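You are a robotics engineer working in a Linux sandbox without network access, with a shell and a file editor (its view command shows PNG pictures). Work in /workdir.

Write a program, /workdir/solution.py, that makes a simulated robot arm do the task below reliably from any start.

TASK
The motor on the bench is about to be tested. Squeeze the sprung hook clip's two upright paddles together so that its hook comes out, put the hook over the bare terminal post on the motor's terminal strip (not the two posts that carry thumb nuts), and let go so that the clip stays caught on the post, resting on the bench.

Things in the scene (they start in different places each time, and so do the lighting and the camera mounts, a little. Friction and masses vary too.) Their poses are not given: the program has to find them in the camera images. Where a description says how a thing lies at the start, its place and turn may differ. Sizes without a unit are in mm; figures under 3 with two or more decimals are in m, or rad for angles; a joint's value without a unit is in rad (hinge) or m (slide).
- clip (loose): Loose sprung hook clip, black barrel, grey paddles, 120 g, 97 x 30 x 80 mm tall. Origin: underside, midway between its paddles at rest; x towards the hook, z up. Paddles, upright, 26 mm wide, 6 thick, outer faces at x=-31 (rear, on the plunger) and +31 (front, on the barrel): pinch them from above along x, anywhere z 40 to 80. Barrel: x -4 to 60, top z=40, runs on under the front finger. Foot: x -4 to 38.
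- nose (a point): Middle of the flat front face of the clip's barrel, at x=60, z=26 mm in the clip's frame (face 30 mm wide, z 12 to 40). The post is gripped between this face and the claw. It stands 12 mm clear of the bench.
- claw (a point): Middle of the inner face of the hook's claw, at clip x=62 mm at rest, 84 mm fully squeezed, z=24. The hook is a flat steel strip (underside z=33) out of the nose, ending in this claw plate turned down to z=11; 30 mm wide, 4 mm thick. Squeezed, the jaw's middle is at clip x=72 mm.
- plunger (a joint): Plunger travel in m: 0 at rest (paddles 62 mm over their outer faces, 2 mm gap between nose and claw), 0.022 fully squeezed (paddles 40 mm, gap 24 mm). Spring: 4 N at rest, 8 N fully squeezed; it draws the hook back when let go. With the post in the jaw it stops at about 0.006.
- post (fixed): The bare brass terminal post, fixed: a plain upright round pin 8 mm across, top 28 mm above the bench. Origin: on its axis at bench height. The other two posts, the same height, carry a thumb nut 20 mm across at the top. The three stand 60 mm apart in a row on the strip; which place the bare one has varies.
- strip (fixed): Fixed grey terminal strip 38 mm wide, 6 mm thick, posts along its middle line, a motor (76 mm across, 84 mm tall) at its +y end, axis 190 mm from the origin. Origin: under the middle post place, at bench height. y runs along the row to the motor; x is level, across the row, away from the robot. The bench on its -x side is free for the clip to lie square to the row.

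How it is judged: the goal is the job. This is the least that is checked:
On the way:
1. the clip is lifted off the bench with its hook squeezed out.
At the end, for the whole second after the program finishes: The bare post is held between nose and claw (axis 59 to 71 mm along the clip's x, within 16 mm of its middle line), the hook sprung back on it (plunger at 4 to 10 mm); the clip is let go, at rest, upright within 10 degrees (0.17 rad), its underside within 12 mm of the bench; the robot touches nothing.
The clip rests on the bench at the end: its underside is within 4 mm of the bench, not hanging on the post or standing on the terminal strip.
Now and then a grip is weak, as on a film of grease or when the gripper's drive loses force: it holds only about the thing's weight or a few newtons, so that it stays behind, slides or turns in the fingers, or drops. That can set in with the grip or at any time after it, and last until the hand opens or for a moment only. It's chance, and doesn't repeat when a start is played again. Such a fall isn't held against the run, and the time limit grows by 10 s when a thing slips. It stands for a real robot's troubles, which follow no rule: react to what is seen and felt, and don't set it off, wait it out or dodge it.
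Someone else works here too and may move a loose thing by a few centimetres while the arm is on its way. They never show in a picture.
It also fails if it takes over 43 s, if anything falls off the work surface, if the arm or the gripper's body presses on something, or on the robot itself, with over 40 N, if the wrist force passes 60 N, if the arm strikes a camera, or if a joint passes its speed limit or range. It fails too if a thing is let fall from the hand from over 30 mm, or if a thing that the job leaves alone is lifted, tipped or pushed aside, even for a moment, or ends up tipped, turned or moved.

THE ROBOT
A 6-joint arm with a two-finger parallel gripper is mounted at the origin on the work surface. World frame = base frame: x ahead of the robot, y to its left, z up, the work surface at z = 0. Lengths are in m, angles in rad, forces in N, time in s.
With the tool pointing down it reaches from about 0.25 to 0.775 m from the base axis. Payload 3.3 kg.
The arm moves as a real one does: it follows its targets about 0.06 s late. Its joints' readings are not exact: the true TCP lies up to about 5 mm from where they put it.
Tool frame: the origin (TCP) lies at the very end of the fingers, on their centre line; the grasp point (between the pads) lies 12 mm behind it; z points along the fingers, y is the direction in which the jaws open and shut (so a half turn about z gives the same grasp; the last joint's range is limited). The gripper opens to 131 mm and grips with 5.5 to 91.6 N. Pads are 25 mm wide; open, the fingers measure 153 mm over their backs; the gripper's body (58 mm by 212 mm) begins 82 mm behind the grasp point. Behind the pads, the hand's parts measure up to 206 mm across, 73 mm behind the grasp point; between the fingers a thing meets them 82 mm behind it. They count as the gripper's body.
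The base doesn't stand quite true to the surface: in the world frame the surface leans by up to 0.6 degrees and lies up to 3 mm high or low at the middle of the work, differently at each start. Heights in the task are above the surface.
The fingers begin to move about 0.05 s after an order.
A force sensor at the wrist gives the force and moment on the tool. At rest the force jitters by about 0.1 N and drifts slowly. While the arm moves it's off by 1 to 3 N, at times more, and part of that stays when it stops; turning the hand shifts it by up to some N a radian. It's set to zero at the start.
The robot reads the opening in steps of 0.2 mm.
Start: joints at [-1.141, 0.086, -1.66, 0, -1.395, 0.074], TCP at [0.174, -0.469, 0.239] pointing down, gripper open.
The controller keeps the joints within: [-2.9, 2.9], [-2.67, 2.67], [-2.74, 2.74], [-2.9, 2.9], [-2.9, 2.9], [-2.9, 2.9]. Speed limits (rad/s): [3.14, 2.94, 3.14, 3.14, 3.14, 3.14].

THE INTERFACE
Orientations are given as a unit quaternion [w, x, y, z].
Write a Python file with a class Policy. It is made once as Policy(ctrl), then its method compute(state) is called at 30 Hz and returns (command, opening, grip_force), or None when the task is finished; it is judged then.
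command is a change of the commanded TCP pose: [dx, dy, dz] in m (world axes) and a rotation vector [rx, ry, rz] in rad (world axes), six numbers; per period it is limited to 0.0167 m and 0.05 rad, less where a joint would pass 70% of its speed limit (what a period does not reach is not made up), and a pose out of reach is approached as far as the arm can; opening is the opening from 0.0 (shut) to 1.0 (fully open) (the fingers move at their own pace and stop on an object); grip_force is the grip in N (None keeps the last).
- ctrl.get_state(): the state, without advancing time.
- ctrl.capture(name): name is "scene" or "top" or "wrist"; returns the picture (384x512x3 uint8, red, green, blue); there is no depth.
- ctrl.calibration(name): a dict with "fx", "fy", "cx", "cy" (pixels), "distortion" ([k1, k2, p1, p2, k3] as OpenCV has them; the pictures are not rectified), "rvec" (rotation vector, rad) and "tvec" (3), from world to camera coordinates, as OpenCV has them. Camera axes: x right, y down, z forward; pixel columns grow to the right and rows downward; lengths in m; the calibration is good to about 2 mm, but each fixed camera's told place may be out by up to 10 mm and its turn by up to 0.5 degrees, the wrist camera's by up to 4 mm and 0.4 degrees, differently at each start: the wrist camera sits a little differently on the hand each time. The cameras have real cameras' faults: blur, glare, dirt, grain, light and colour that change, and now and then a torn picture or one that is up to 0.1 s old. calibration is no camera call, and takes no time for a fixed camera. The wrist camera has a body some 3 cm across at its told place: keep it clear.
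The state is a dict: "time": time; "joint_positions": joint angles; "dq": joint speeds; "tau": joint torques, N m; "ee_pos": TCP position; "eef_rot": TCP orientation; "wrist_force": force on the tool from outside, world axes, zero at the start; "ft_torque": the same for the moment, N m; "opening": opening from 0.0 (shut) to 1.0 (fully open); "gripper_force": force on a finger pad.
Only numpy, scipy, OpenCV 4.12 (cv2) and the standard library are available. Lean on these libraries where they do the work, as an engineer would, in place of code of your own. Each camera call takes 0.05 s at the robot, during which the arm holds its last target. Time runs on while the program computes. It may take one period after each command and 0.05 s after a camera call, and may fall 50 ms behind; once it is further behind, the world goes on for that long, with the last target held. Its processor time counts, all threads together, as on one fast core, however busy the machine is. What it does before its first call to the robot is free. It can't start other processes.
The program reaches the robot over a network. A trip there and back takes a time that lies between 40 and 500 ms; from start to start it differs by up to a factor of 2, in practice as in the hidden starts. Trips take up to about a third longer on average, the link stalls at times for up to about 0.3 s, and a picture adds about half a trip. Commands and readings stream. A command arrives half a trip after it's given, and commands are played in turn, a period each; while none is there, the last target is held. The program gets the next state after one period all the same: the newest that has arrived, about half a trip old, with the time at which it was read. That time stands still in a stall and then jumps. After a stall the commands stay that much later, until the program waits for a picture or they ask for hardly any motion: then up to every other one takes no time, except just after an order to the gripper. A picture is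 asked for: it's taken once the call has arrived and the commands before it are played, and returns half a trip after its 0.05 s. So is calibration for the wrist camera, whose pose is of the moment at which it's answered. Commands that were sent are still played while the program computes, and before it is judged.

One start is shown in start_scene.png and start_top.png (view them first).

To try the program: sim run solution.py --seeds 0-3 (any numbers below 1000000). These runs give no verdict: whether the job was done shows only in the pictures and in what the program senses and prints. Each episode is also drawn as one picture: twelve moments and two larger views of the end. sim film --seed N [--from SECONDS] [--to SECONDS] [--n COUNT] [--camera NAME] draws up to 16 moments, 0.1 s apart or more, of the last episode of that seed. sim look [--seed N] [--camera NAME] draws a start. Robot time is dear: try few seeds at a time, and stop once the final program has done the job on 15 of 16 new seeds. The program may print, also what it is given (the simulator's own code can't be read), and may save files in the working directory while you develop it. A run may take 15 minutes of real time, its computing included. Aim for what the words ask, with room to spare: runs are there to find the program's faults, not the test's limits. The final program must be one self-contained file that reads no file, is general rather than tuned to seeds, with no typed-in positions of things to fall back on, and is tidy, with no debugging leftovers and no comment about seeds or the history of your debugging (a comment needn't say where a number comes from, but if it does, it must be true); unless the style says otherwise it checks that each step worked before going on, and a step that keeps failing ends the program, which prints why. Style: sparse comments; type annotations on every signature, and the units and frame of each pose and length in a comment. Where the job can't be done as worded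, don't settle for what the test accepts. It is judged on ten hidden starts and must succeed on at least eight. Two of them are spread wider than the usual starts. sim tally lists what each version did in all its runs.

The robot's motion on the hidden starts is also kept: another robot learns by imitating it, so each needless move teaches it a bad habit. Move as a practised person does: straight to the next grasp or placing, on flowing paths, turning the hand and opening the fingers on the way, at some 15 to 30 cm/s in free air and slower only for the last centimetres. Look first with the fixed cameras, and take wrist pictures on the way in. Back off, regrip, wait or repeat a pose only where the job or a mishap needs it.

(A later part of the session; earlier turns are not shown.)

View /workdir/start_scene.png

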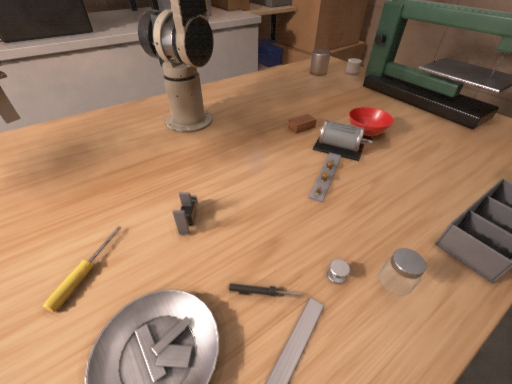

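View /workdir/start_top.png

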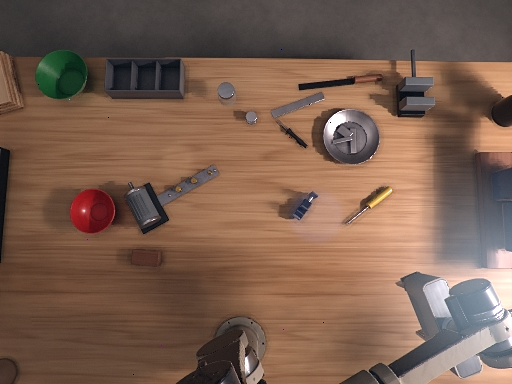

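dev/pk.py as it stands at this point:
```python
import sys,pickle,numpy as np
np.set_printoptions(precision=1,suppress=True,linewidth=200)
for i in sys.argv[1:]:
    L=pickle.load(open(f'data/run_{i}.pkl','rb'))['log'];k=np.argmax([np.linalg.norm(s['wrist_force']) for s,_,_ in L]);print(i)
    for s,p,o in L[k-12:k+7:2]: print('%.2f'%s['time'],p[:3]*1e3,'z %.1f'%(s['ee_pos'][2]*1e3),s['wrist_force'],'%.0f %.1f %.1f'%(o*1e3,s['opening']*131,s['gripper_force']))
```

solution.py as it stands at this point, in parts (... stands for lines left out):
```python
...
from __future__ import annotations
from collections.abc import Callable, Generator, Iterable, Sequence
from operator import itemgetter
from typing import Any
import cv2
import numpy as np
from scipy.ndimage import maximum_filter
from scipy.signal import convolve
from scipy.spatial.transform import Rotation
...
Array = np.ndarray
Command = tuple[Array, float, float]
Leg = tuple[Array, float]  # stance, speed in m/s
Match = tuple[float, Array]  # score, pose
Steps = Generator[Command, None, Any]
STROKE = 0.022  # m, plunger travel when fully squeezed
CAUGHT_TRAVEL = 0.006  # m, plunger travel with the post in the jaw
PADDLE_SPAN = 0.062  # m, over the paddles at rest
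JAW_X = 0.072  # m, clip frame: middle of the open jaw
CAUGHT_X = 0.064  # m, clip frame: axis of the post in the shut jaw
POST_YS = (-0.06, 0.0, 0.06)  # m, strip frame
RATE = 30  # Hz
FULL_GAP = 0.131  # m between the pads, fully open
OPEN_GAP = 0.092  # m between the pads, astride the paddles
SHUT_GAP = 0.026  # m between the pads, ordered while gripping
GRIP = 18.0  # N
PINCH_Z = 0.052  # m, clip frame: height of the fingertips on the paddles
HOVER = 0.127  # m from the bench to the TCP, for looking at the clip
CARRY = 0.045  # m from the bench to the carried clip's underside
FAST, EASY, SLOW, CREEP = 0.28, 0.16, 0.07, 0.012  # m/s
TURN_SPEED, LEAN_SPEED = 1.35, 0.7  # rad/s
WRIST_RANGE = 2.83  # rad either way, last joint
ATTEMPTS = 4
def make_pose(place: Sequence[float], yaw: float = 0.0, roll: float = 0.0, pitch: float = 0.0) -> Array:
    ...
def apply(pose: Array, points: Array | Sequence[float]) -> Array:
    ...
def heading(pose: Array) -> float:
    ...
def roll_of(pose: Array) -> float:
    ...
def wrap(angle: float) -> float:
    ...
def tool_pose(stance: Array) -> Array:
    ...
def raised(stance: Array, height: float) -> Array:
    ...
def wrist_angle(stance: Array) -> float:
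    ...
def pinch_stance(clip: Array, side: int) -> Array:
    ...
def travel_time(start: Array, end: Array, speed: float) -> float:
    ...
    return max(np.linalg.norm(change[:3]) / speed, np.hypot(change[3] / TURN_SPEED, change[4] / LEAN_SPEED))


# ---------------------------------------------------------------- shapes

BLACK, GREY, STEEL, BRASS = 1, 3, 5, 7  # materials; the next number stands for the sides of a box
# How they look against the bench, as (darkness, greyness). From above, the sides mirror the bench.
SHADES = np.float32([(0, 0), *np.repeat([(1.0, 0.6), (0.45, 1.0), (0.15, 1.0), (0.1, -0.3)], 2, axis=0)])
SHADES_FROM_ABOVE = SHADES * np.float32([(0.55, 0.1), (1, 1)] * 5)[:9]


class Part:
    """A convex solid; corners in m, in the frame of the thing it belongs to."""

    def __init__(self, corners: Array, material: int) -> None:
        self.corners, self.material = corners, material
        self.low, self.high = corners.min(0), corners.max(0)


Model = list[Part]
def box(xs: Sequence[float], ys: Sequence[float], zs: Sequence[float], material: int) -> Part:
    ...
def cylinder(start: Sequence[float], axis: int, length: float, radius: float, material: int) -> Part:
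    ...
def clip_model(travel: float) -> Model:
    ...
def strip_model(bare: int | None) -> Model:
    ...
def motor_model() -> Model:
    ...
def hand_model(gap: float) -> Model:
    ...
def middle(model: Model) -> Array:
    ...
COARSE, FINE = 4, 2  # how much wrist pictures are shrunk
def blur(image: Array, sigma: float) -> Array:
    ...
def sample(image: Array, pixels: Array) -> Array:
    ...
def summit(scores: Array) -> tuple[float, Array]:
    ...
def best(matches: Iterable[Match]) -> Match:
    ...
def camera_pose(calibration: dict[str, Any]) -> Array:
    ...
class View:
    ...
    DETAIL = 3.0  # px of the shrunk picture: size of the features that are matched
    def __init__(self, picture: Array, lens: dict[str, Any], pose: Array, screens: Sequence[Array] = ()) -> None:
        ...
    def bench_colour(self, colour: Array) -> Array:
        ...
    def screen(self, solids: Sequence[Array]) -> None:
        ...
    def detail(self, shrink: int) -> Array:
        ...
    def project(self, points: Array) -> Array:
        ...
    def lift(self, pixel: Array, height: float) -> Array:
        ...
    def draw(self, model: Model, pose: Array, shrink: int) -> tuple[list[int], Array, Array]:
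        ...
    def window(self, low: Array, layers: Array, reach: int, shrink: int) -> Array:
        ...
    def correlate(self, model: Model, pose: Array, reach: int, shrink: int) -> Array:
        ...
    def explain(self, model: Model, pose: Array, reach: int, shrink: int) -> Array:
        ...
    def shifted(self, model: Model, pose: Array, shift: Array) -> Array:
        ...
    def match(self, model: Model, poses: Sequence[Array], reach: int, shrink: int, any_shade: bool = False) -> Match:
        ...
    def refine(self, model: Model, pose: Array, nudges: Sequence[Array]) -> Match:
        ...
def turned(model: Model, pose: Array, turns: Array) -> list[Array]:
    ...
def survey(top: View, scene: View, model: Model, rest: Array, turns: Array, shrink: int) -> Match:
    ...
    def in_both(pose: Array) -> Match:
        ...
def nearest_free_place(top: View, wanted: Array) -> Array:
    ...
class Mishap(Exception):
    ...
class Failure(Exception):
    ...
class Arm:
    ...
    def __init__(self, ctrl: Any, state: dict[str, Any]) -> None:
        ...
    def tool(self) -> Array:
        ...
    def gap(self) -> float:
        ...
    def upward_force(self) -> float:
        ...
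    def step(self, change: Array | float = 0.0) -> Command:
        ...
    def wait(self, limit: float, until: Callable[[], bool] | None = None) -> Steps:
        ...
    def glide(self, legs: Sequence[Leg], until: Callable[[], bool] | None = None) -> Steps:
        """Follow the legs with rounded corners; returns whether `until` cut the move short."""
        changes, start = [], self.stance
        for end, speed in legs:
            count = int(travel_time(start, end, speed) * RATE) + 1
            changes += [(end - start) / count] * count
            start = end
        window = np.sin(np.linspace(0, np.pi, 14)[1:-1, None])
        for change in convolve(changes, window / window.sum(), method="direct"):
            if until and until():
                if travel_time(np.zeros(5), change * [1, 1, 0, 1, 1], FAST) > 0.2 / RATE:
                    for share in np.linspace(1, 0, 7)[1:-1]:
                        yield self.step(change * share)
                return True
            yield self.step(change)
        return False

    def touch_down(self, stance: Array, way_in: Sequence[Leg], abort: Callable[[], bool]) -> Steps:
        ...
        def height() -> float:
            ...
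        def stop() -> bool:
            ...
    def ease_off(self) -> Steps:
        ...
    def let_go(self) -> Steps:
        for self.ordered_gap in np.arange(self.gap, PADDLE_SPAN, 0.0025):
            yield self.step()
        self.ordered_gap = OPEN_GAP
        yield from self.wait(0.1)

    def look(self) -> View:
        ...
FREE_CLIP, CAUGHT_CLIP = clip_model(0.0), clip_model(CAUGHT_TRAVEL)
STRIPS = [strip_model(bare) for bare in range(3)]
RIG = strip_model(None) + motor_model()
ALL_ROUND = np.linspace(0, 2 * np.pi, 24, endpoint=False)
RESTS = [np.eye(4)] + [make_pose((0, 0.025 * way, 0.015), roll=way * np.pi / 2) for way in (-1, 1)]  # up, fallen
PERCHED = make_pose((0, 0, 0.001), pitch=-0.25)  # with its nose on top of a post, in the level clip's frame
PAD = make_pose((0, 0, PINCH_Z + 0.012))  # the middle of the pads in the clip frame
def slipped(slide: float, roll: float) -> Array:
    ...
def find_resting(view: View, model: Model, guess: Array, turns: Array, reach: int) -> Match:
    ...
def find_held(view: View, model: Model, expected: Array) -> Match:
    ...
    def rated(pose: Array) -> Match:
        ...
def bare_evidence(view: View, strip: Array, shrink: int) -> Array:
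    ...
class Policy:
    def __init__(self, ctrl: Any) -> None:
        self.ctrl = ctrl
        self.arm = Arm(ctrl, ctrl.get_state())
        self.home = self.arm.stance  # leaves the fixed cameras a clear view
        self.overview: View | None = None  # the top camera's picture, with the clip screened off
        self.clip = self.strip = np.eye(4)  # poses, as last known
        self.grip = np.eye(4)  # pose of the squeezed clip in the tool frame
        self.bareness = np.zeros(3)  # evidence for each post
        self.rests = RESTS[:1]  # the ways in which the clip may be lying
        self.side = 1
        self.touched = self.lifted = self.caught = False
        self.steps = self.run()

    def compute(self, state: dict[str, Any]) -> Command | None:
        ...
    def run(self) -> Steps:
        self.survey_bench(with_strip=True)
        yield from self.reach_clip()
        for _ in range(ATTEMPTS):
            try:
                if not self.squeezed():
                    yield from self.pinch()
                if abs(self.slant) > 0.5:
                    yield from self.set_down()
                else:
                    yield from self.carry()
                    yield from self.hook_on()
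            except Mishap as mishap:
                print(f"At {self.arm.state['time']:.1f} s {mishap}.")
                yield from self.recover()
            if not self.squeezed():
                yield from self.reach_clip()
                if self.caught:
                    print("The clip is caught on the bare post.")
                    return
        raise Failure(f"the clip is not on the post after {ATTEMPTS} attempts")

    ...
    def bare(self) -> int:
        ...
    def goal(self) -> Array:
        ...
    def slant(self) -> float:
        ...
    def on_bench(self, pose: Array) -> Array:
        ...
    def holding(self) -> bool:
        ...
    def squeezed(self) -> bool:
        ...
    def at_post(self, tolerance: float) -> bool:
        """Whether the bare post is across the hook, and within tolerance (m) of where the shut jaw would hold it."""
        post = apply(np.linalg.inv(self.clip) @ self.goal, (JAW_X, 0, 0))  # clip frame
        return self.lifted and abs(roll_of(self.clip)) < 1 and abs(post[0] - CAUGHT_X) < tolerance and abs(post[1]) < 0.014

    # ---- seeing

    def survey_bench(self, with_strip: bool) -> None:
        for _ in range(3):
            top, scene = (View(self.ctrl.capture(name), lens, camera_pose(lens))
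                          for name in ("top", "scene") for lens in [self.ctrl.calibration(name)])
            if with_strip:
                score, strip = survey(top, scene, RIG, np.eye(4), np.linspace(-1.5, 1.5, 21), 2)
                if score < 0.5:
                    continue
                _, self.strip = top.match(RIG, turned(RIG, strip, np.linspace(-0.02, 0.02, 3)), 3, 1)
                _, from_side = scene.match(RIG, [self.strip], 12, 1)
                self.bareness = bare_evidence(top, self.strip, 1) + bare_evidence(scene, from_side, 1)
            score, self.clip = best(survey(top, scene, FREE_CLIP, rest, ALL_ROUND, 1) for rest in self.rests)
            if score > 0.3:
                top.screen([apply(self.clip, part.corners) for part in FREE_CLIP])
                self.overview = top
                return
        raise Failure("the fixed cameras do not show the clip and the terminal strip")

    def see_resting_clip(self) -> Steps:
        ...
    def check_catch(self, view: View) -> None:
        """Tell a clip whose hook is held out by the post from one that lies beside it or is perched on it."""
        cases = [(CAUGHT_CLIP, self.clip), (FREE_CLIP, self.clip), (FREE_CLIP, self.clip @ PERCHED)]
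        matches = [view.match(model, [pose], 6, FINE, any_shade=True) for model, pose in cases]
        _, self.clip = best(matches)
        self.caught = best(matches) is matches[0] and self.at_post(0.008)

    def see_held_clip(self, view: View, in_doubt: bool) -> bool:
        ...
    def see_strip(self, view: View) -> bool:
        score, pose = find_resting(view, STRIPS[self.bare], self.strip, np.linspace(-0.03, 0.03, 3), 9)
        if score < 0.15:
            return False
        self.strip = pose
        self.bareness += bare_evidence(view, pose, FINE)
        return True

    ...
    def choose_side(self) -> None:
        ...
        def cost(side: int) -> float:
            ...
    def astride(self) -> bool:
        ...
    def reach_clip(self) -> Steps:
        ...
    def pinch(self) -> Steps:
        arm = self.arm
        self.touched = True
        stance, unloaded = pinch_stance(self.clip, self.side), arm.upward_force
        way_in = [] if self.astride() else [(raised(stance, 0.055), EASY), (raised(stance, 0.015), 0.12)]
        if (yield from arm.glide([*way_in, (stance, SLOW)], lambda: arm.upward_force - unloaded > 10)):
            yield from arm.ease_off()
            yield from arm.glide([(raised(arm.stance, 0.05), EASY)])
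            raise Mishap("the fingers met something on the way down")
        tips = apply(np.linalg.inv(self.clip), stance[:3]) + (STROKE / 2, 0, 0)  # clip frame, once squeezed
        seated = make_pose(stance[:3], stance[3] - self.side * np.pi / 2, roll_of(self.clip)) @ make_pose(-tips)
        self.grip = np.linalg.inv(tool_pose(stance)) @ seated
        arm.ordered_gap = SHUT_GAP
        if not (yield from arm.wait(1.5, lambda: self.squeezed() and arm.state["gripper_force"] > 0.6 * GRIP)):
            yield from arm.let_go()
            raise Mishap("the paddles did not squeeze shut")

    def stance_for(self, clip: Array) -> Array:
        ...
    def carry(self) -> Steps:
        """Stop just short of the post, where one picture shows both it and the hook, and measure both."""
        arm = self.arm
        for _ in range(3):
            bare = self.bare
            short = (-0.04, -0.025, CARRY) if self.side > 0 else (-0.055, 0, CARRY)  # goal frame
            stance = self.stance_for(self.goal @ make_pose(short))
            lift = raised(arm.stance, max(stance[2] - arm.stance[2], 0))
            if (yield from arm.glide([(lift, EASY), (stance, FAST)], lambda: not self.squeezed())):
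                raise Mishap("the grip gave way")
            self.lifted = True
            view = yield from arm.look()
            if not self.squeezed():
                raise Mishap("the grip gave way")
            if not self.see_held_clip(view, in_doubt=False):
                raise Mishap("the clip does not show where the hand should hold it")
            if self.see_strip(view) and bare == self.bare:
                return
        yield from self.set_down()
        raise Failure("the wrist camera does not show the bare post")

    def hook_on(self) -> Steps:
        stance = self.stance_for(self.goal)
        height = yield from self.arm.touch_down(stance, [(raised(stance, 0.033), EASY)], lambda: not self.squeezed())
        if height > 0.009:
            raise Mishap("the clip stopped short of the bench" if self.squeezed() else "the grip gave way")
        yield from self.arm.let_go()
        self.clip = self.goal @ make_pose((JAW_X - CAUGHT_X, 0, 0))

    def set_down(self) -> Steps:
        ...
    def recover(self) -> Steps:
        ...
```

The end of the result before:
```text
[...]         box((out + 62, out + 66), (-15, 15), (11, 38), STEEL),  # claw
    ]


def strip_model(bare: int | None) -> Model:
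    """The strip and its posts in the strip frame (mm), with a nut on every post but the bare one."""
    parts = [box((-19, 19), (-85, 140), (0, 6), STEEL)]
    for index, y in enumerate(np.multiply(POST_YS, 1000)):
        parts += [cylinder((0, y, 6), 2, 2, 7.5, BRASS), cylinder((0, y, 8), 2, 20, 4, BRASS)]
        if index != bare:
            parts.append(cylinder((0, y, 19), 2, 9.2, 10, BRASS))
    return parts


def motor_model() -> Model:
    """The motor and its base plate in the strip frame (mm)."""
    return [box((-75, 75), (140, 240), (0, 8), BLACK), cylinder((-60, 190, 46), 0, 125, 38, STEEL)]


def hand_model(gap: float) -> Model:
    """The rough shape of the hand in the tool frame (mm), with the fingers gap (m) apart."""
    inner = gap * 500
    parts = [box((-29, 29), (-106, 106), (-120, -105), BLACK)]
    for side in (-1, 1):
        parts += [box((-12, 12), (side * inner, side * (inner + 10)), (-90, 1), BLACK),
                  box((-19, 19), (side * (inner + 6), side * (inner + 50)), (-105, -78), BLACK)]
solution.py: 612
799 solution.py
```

```bash
cd /workdir; python3 - <<'E'
import pickle,numpy as np
for i,t in ((8,3.5),(9,2.8),(13,2.4),(16,2.6),(18,2.9),(20,2.3),(23,2.3),(24,2.1),(27,2.2)):
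    L=pickle.load(open(f'data/run_{i}.pkl','rb'));s=min(L['log'],key=lambda e:abs(e[0]['time']-t))[0];d=s['ee_pos']-L['fits'][0][4][:3,3]
    print(i,'xy %.3f 3d %.3f'%(np.hypot(*d[:2]),np.linalg.norm(d)),'pic +%.1f'%(L['shots'][2][2]['time']-t))
exec(open('dev/ed.py').read())
cut('SHADES = np','\n\nclass Part','''SHADES = np.float32([(0, 0), (1, 0.6), (1, 0.6), (0.45, 1), (0.45, 1), (0.15, 1), (0.15, 1), (0.1, -0.3)])
SHADES_FROM_ABOVE = SHADES.copy()
SHADES_FROM_ABOVE[[BLACK + 1, GREY + 1, STEEL + 1]] *= (0.55, 0.1)
''')
rep('''        for self.ordered_gap in np.arange(self.gap, PADDLE_SPAN, 0.0025):
''','''        for gap in np.arange(self.gap, PADDLE_SPAN, 0.0025):
            self.ordered_gap = float(gap)
''')
rep('''                if travel_time(np.zeros(5), change * [1, 1, 0, 1, 1], FAST) > 0.2 / RATE:
''','''                sweeping = travel_time(np.zeros(5), change * [1, 1, 0, 1, 1], FAST) > 0.2 / RATE
                if sweeping:  # brake gently; a descent stops at once
''')
rep('''            top, scene = (View(self.ctrl.capture(name), lens, camera_pose(lens))
                          for name in ("top", "scene") for lens in [self.ctrl.calibration(name)])
''','''            top, scene = self.fixed_view("top"), self.fixed_view("scene")
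''')
rep('''    def survey_bench(''','''    def fixed_view(self, name: str) -> View:
        calibration = self.ctrl.calibration(name)
        return View(self.ctrl.capture(name), calibration, camera_pose(calibration))

    def survey_bench(''')
rep('if score < 0.5:','if score < 0.4:')
rep('if score > 0.3:','if score > 0.27:')
rep('np.linspace(-0.03, 0.03, 3), 9)','np.linspace(-0.03, 0.03, 3), 10)')
rep('self.touched = self.lifted = self.caught = False','''self.touched = False  # the hand has been down at the clip
        self.placed = False  # the clip was let go at the post, after it was felt to meet the bench
        self.caught = False''')
rep('''        return self.lifted and abs(roll_of(self.clip)) < 1 and abs(post[0]''','''        upright = abs(roll_of(self.clip)) < 1
        return self.touched and upright and abs(post[0]''')
rep('            self.lifted = True\n','')
rep('        self.touched = True\n','        self.touched, self.placed = True, False\n')
rep('self.caught = best(matches)','self.caught = self.placed and best(matches)')
rep('''        if height > 0.009:
            raise Mishap("the clip stopped short of the bench" if self.squeezed() else "the grip gave way")
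        yield from self.arm.let_go()
''','''        if not self.squeezed():
            raise Mishap("the grip gave way")
        if height > 0.009:
            raise Mishap("the clip stopped short of the bench")
        yield from self.arm.let_go()
        self.placed = True
''')
save()
E
sed -n '178,520p' solution.py;  awk 'length>120{print FILENAME": "FNR}' solution.py
```

```text
8 xy 0.103 3d 0.179 pic +0.6
9 xy 0.132 3d 0.206 pic +0.8
13 xy 0.212 3d 0.280 pic +1.1
16 xy 0.194 3d 0.259 pic +1.0
18 xy 0.137 3d 0.212 pic +0.8
20 xy 0.188 3d 0.268 pic +1.1
23 xy 0.210 3d 0.280 pic +1.1
24 xy 0.207 3d 0.278 pic +1.1
27 xy 0.220 3d 0.290 pic +1.1


def middle(model: Model) -> Array:
    return sum(part.low + part.high for part in model) / (2 * len(model))


# ---------------------------------------------------------------- vision

COARSE, FINE = 4, 2  # how much wrist pictures are shrunk


def blur(image: Array, sigma: float) -> Array:
    return cv2.GaussianBlur(image, (0, 0), sigma)


def sample(image: Array, pixels: Array) -> Array:
    """Image values at a 2-D grid of (column, row) places in px."""
    return cv2.remap(image, pixels.astype(np.float32), None, cv2.INTER_LINEAR, borderMode=cv2.BORDER_REPLICATE)


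def summit(scores: Array) -> tuple[float, Array]:
    """The height and (column, row) of the highest peak, between the samples."""
    _, _, _, peak = cv2.minMaxLoc(scores)
    values = cv2.getRectSubPix(scores.astype(np.float32), (3, 3), peak)
    before, centre, after = np.array([values[1], values[:, 1]]).T
    offset = (after - before) / (2 * (2 * centre - before - after) + 1e-9)
    return float(centre[0] + offset @ (after - before) / 4), peak + offset


def best(matches: Iterable[Match]) -> Match:
    return max(matches, key=itemgetter(0))


def camera_pose(calibration: dict[str, Any]) -> Array:
    to_camera = make_pose(calibration["tvec"])
    to_camera[:3, :3] = Rotation.from_rotvec(calibration["rvec"]).as_matrix()
    return np.linalg.inv(to_camera)


class View:
    """One undistorted picture, in which things are found by drawing their models and correlating."""

    DETAIL = 3.0  # px of the shrunk picture: size of the features that are matched

    def __init__(self, picture: Array, lens: dict[str, Any], pose: Array, screens: Sequence[Array] = ()) -> None:
        self.matrix = np.array([[lens["fx"], 0, lens["cx"]], [0, lens["fy"], lens["cy"]], [0, 0, 1]])
        self.pose = pose
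        straight = cv2.undistort(cv2.cvtColor(picture, cv2.COLOR_RGB2RGBA), self.matrix, np.array(lens["distortion"]))
        self.usable = (straight[..., 3] == 255).astype(np.uint8)
        self.details: dict[int, Array] = {}
        self.screen(screens)

        colour = cv2.cvtColor(straight, cv2.COLOR_RGBA2RGB)
        bench = self.bench_colour(colour)
        colour = blur(colour.astype(np.float32), 0.7)
        floor = 0.15 * bench[..., 0] + 2
        light, bench_light = ((c[..., 0] + c[..., 1]) / 2 + floor for c in (colour, bench))
        warmth, bench_warmth = ((c[..., 0] - c[..., 2]) / (c[..., 0] + c[..., 2] + 2 * floor) for c in (colour, bench))
        darkness = np.log(bench_light / light)
        greyness = (bench_warmth - warmth) / np.maximum(bench_warmth, 0.15)
        self.shades = np.dstack([darkness, greyness])

    def bench_colour(self, colour: Array) -> Array:
        """The median colour over some 0.3 m of bench."""
        small = cv2.resize(colour, None, fx=1 / 8, fy=1 / 8, interpolation=cv2.INTER_AREA)
        usable = self.usable[4::8, 4::8] > 0
        small[~usable] = np.median(small[usable], axis=0)
        size = int(0.3 * self.matrix[0, 0] / self.pose[2, 3] / 8) | 1
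        return cv2.resize(cv2.medianBlur(small, size).astype(np.float32), None, fx=8, fy=8)

    def screen(self, solids: Sequence[Array]) -> None:
        """Ignore what lies behind convex solids, each given by its corners in the world frame."""
        for corners in solids:
            cv2.fillConvexPoly(self.usable, cv2.convexHull(self.project(corners).astype(np.int32)), 0)
        self.details.clear()

    def detail(self, shrink: int) -> Array:
        """The shrunk picture's fine detail in darkness and greyness, at even contrast, and where it is usable."""
        if shrink not in self.details:
            shades, usable = (cv2.resize(image, None, fx=1 / shrink, fy=1 / shrink, interpolation=cv2.INTER_AREA)
                              for image in (self.shades.clip(-0.3, 2.0), self.usable.astype(np.float32)))
            usable = cv2.merge([(usable > 0.99).astype(np.float32)] * 2)
            detail = (shades - blur(shades * usable, self.DETAIL) / (blur(usable, self.DETAIL) + 1e-6)) * usable
            detail /= np.sqrt(blur(detail ** 2, 2 * self.DETAIL) + 0.1 ** 2)
            self.details[shrink] = np.dstack([detail, usable[..., 0]])
        return self.details[shrink]

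    def project(self, points: Array) -> Array:
        """World points to px."""
        seen = (points - self.pose[:3, 3]) @ self.pose[:3, :3] @ self.matrix.T
        return seen[..., :2] / seen[..., 2:]

    def lift(self, pixel: Array, height: float) -> Array:
        """The world point at the given world z that shows at a pixel."""
        ray = self.pose[:3, :3] @ np.linalg.solve(self.matrix, [*pixel, 1])
        return self.pose[:3, 3] + ray * (height - self.pose[2, 3]) / ray[2]

    def draw(self, model: Model, pose: Array, shrink: int) -> tuple[list[int], Array, Array]:
        """The model's materials, a layer of fine detail for each, and the layers' corner in the shrunk picture (px)."""
        eye = (self.pose[:3, 3] - pose[:3, 3]) @ pose[:3, :3]  # the camera in the model's frame
        parts = sorted(model, key=lambda part: (part.low[2] > 0, -np.sum((eye - eye.clip(part.low, part.high)) ** 2)))
        shapes = [(self.project(apply(pose, part.corners)) + 0.5) / shrink - 0.5 for part in parts]
        corners = np.vstack(shapes).clip(0, self.detail(shrink).shape[1::-1])
        low = np.floor(corners.min(0) - 2 * self.DETAIL)
        size = np.ceil(corners.max(0) + 2 * self.DETAIL - low).astype(int)

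        canvas, materials = np.zeros(4 * size[::-1], np.uint8), set()
        for part, shape in zip(parts, shapes):
            shape = (((shape - low) * 4 + 1.5) * 16).astype(np.int32)
            faces = [(shape, part.material)]
            if len(shape) == 8:
                upper = np.argsort(part.corners @ np.round(pose[2, :3]))[4:]
                faces = [(shape, part.material + 1), (shape[upper], part.material)]
            for points, material in faces:
                cv2.fillConvexPoly(canvas, cv2.convexHull(points), material, shift=4)
                materials.add(material)
        layers = [cv2.resize(cv2.inRange(canvas, material, material), size, interpolation=cv2.INTER_AREA)
                  / np.float32(255) for material in sorted(materials)]
        return sorted(materials), np.dstack([layer - blur(layer, self.DETAIL) for layer in layers]), low

    def window(self, low: Array, layers: Array, reach: int, shrink: int) -> Array:
        size = np.add(layers.shape[1::-1], 2 * reach)
        return cv2.warpAffine(self.detail(shrink), np.c_[np.eye(2), reach - low], size, flags=cv2.INTER_NEAREST)

    def correlate(self, model: Model, pose: Array, reach: int, shrink: int) -> Array:
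        """How well the model matches in its usual shades (0 to 1), for every shift of up to reach shrunk px."""
        materials, layers, low = self.draw(model, pose, shrink)
        sight = self.pose[:3, 3] - pose[:3, 3]
        template = layers @ (SHADES_FROM_ABOVE if sight[2] > 0.85 * np.linalg.norm(sight) else SHADES)[materials]
        window = self.window(low, layers, reach, shrink)[..., :2]
        return cv2.matchTemplate(window, template, cv2.TM_CCORR) / (np.abs(template).sum() + 1)

    def explain(self, model: Model, pose: Array, reach: int, shrink: int) -> Array:
        """Like correlate, but how much detail the model accounts for when each material may have any shade."""
        _, layers, low = self.draw(model, pose, shrink)
        seen = (layers * self.window(low, layers, 0, shrink)[..., 2:]).reshape(-1, layers.shape[2])
        whitening = np.linalg.inv(np.linalg.cholesky(seen.T @ seen + 0.5 * np.eye(layers.shape[2], dtype=np.float32)))
        basis = cv2.split((seen @ whitening.T).reshape(layers.shape))
        channels = cv2.split(self.window(low, layers, reach, shrink))[:2]
        return sum(cv2.matchTemplate(channel, layer, cv2.TM_CCORR) ** 2 for channel in channels for layer in basis)

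    def shifted(self, model: Model, pose: Array, shift: Array) -> Array:
        """The pose, moved level so that the model shifts by so many px."""
        centre = apply(pose, middle(model))
        return make_pose(self.lift(self.project(centre) + shift, centre[2]) - centre) @ pose

    def match(self, model: Model, poses: Sequence[Array], reach: int, shrink: int, any_shade: bool = False) -> Match:
        """The best of the poses, at its best shift."""
        measure = self.explain if any_shade else self.correlate
        score, place, pose = max(((*summit(measure(model, pose, reach, shrink)), pose) for pose in poses),
                                 key=itemgetter(0))
        return score, self.shifted(model, pose, (place - reach) * shrink)

    def refine(self, model: Model, pose: Array, nudges: Sequence[Array]) -> Match:
        """Make each nudge (a small pose in the model's frame) either way, while that clearly helps."""
        _, pose = self.match(model, [pose], 7, FINE, any_shade=True)
        score, pose = self.match(model, [pose], 2, FINE, any_shade=True)
        for nudge in nudges:
            for change in (nudge, np.linalg.inv(nudge)):
                start = score
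                for _ in range(3):
                    found = self.match(model, [pose @ change], 4, FINE, any_shade=True)
                    if found[0] <= score * 1.007:
                        break
                    score, pose = found
                if score > start:
                    break
        return score, pose


def turned(model: Model, pose: Array, turns: Array) -> list[Array]:
    """The pose, turned about the upright through the model's middle."""
    centre = apply(pose, middle(model))
    return [make_pose(centre, turn) @ make_pose(-centre) @ pose for turn in turns]


def survey(top: View, scene: View, model: Model, rest: Array, turns: Array, shrink: int) -> Match:
    """Search the arm's reach with both fixed cameras; rest is the thing's pose when it lies at the origin."""
    reach = 165 // shrink
    poses = turned(model, make_pose(top.lift(top.matrix[:2, 2], 0.0)) @ rest, turns)
    scores = np.array([top.correlate(model, pose, reach, shrink) for pose in poses])
    highest = scores.max(0)
    peaks = np.argwhere(highest == maximum_filter(highest, 15))
    guesses = []
    for row, column in sorted(peaks, key=lambda peak: -highest[tuple(peak)]):
        shift = (np.array([column, row]) - reach) * shrink
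        here = [top.shifted(model, poses[turn], shift) for turn in np.argsort(-scores[:, row, column])[:5]]
        guesses += [pose for pose in here if 0.25 < np.hypot(*pose[:2, 3]) < 0.83]
        if len(guesses) >= 40 // shrink ** 2:
            break

    def in_both(pose: Array) -> Match:
        from_top, pose = top.match(model, [pose], 5, shrink)
        from_side, _ = scene.match(model, [pose], 10, shrink)
        return float(np.sqrt(max(from_top, 0) * max(from_side, 0))), pose

    score, pose = best(map(in_both, guesses))
    for share in (0.5, 0.25, 0.125):
        nearby = turned(model, pose, (turns[1] - turns[0]) * np.array([-share, share]))
        score, pose = best([(score, pose), *map(in_both, nearby)])
    return score, pose


def nearest_free_place(top: View, wanted: Array) -> Array:
    """The bench point (world frame) nearest to the wanted one that has room for the clip."""
    empty = (top.shades[..., 0] < 0.8) & (np.abs(top.shades[..., 1]) < 0.5)
    empty |= cv2.erode(top.usable, np.ones((7, 7))) == 0  # where the clip itself stood
    room = cv2.distanceTransform(cv2.medianBlur(empty.astype(np.uint8), 3), cv2.DIST_L2, 5)
    room *= top.pose[2, 3] / top.matrix[0, 0]
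    offsets = np.mgrid[-15:16, -15:16, 0:1].reshape(3, -1).T * 0.01
    lack = np.maximum(0.065 - sample(room, top.project(wanted + offsets)[None])[0], 0)
    return wanted + offsets[np.argmin(np.linalg.norm(offsets, axis=1) + 10 * lack)]


# ---------------------------------------------------------------- the arm

class Mishap(Exception):
    """A step did not work, and may be tried again."""


class Failure(Exception):
    """The job cannot go on."""


class Arm:
    """Motion and sensing. Motions are generators of one command per period."""

    def __init__(self, ctrl: Any, state: dict[str, Any]) -> None:
        self.ctrl, self.state = ctrl, state
        self.lens = ctrl.calibration("wrist")
        self.mount = np.linalg.inv(self.tool) @ camera_pose(self.lens)  # wrist camera in the tool frame
        self.stance = np.r_[state["ee_pos"], heading(self.tool), 0.0]  # as ordered
        self.ordered_gap = FULL_GAP

    @property
    def tool(self) -> Array:
        pose = make_pose(self.state["ee_pos"])
        pose[:3, :3] = Rotation.from_quat(self.state["eef_rot"], scalar_first=True).as_matrix()
        return pose

    @property
    def gap(self) -> float:
        return self.state["opening"] * FULL_GAP

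    @property
    def upward_force(self) -> float:
        return float(self.state["wrist_force"][2])

    def step(self, change: Array | float = 0.0) -> Command:
        before, self.stance = self.stance, self.stance + change
        turn = Rotation.from_matrix(tool_pose(self.stance)[:3, :3] @ tool_pose(before)[:3, :3].T).as_rotvec()
        return np.r_[(self.stance - before)[:3], turn], self.ordered_gap / FULL_GAP, GRIP

    def wait(self, limit: float, until: Callable[[], bool] | None = None) -> Steps:
        for _ in range(round(limit * RATE)):
            if until and until():
                return True
            yield self.step()
        return False

    def glide(self, legs: Sequence[Leg], until: Callable[[], bool] | None = None) -> Steps:
        """Follow the legs with rounded corners; returns whether `until` cut the move short."""
        changes, start = [], self.stance
        for end, speed in legs:
            count = int(travel_time(start, end, speed) * RATE) + 1
            changes += [(end - start) / count] * count
            start = end
        window = np.sin(np.linspace(0, np.pi, 14)[1:-1, None])
        for change in convolve(changes, window / window.sum(), method="direct"):
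            if until and until():
                sweeping = travel_time(np.zeros(5), change * [1, 1, 0, 1, 1], FAST) > 0.2 / RATE
                if sweeping:  # brake gently; a descent stops at once
                    for share in np.linspace(1, 0, 7)[1:-1]:
                        yield self.step(change * share)
                return True
            yield self.step(change)
        return False

    def touch_down(self, stance: Array, way_in: Sequence[Leg], abort: Callable[[], bool]) -> Steps:
        """Come down on a stance until contact is felt; returns the height above it (m) at which the hand stopped."""
        unloaded = self.upward_force

        def height() -> float:
            return self.tool[2, 3] - stance[2]

        def stop() -> bool:
            return abort() or self.upward_force - unloaded > (7 if height() > 0.006 else 3)

        if not (yield from self.glide([*way_in, (raised(stance, 0.006), SLOW), (raised(stance, 0.003), CREEP)], stop)):
            for _ in range(4 * RATE):
                if stop() or height() < -0.022:
                    break
                lead = self.tool[2, 3] - self.stance[2]  # kept short, so that a late reading cannot mean a hard push
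                yield self.step(raised(np.zeros(5), -np.clip(0.003 - lead, 0, CREEP / RATE)))
        stopped_at = height()
        yield from self.ease_off()
        return stopped_at

    def ease_off(self) -> Steps:
        """Stop pressing: order the height that the hand really has."""
        excess = self.tool[2, 3] - self.stance[2]
        for _ in range(2):
            yield self.step(raised(np.zeros(5), excess / 2))

    def let_go(self) -> Steps:
        for gap in np.arange(self.gap, PADDLE_SPAN, 0.0025):
            self.ordered_gap = float(gap)
            yield self.step()
        self.ordered_gap = OPEN_GAP
        yield from self.wait(0.1)

    def look(self) -> View:
        yield from self.wait(0.07)  # the arm lags its target, and a picture may be stale
        picture = self.ctrl.capture("wrist")
        self.state = self.ctrl.get_state()
        hand = [apply(self.tool, part.corners) for part in hand_model(self.gap)]
        return View(picture, self.lens, self.tool @ self.mount, hand)


# ---------------------------------------------------------------- the job

FREE_CLIP, CAUGHT_CLIP = clip_model(0.0), clip_model(CAUGHT_TRAVEL)
STRIPS = [strip_model(bare) for bare in range(3)]
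RIG = strip_model(None) + motor_model()
ALL_ROUND = np.linspace(0, 2 * np.pi, 24, endpoint=False)
RESTS = [np.eye(4)] + [make_pose((0, 0.025 * way, 0.015), roll=way * np.pi / 2) for way in (-1, 1)]  # up, fallen
PERCHED = make_pose((0, 0, 0.001), pitch=-0.25)  # with its nose on top of a post, in the level clip's frame
PAD = make_pose((0, 0, PINCH_Z + 0.012))  # the middle of the pads in the clip frame


def slipped(slide: float, roll: float) -> Array:
    """A slip in the fingers, as a pose in the clip's frame."""
    return make_pose((0, 0, -slide)) @ PAD @ make_pose((0, 0, 0), 0, roll) @ np.linalg.inv(PAD)


def find_resting(view: View, model: Model, guess: Array, turns: Array, reach: int) -> Match:
    """Find a thing on the bench in a wrist picture, within reach (shrunk px) of the guess."""
    _, pose = view.match(model, turned(model, guess, turns), reach, COARSE)
    nearby = turned(model, pose, (turns[1] - turns[0]) * np.linspace(-0.5, 0.5, 5))
    score, pose = view.match(model, nearby, 3, COARSE)
    return score, view.match(model, turned(model, pose, np.linspace(-0.02, 0.02, 3)), 5, FINE, any_shade=True)[1]
```

```bash
cd /workdir; python3 - <<'E'
exec(open('dev/ed.py').read())
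rep('''        for _ in range(2):
            yield self.step(raised(np.zeros(5), excess / 2))
''','''        count = int(abs(excess) / FAST * RATE) + 2
        for _ in range(count):
            yield self.step(raised(np.zeros(5), excess / count))
''')
save()
E
cat > dev/t5.py <<'E'
import sys,pickle,glob; sys.path.insert(0,'.')
from solution import *
out=[]
for f in sorted(glob.glob('data/run_*.pkl')):
    L=pickle.load(open(f,'rb'));top,sc=[View(L['shots'][k][1],L[n],camera_pose(L[n])) for k,n in enumerate(('top','scene'))]
    a,c=survey(top,sc,FREE_CLIP,np.eye(4),ALL_ROUND,1);t=top.match(FREE_CLIP,[c],3,1)[0]
    top.screen([apply(c,box((-50,85),(-35,35),(0,80),1).corners)]);b,c2=survey(top,sc,FREE_CLIP,np.eye(4),ALL_ROUND,1)
    P=turned(FREE_CLIP,make_pose(top.lift(top.matrix[:2,2],0)),ALL_ROUND);h=np.max([top.correlate(FREE_CLIP,p,165,1) for p in P],0)
    out.append('%.2f/%.2f r%d'%(a,b,((h==maximum_filter(h,15))&(h>.9*t)).sum()))
print(*out,sep=' | ')
E
OMP_NUM_THREADS=1 python3 dev/t5.py; sim run solution.py --seeds 100-103 | sed 's/peaks.*limit): //'
```

```text
0.69/0.25 r0 | 0.66/0.33 r0 | 0.64/0.22 r0 | 0.58/0.26 r0 | 0.61/0.24 r0 | 0.63/0.35 r0 | 0.62/0.27 r0 | 0.51/0.28 r0 | 0.71/0.22 r0 | 0.68/0.27 r0 | 0.61/0.23 r0 | 0.56/0.25 r0 | 0.66/0.23 r0 | 0.60/0.27 r0 | 0.56/0.34 r0 | 0.53/0.24 r0 | 0.67/0.33 r0 | 0.58/0.24 r0 | 0.64/0.22 r0 | 0.63/0.22 r0 | 0.76/0.27 r0 | 0.48/0.31 r0 | 0.67/0.23 r0 | 0.57/0.24 r0 | 0.70/0.25 r0 | 0.61/0.23 r0 | 0.72/0.32 r0 | 0.57/0.33 r0
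seed 100: ran (13.18 s, 0.83 s of it while the program computed)
  {'wrist_N': 23.1, 'joint_speed': 0.35}
  printed:
    The clip is caught on the bare post.
seed 101: ran (12.63 s, 0.84 s of it while the program computed)
  {'wrist_N': 15.32, 'joint_speed': 0.33}
  printed:
    The clip is caught on the bare post.
seed 102: ran (12.02 s, 0.91 s of it while the program computed)
  {'wrist_N': 23.4, 'joint_speed': 0.19}; upsets: ['clip was moved 26 mm at 2.2 s']
  printed:
    The clip is caught on the bare post.
seed 103: ran (13.51 s, 1.09 s of it while the program computed)
  {'wrist_N': 14.76, 'joint_speed': 0.33}; upsets: ['clip was moved 18 mm at 2.1 s']
  printed:
    The clip is caught on the bare post.
seed 100 drawn, picture: /workdir/pics/film_66_100.png
seed 101 drawn, picture: /workdir/pics/film_66_101.png
seed 102 drawn, picture: /workdir/pics/film_66_102.png
seed 103 drawn, picture: /workdir/pics/film_66_103.png
4 run
```

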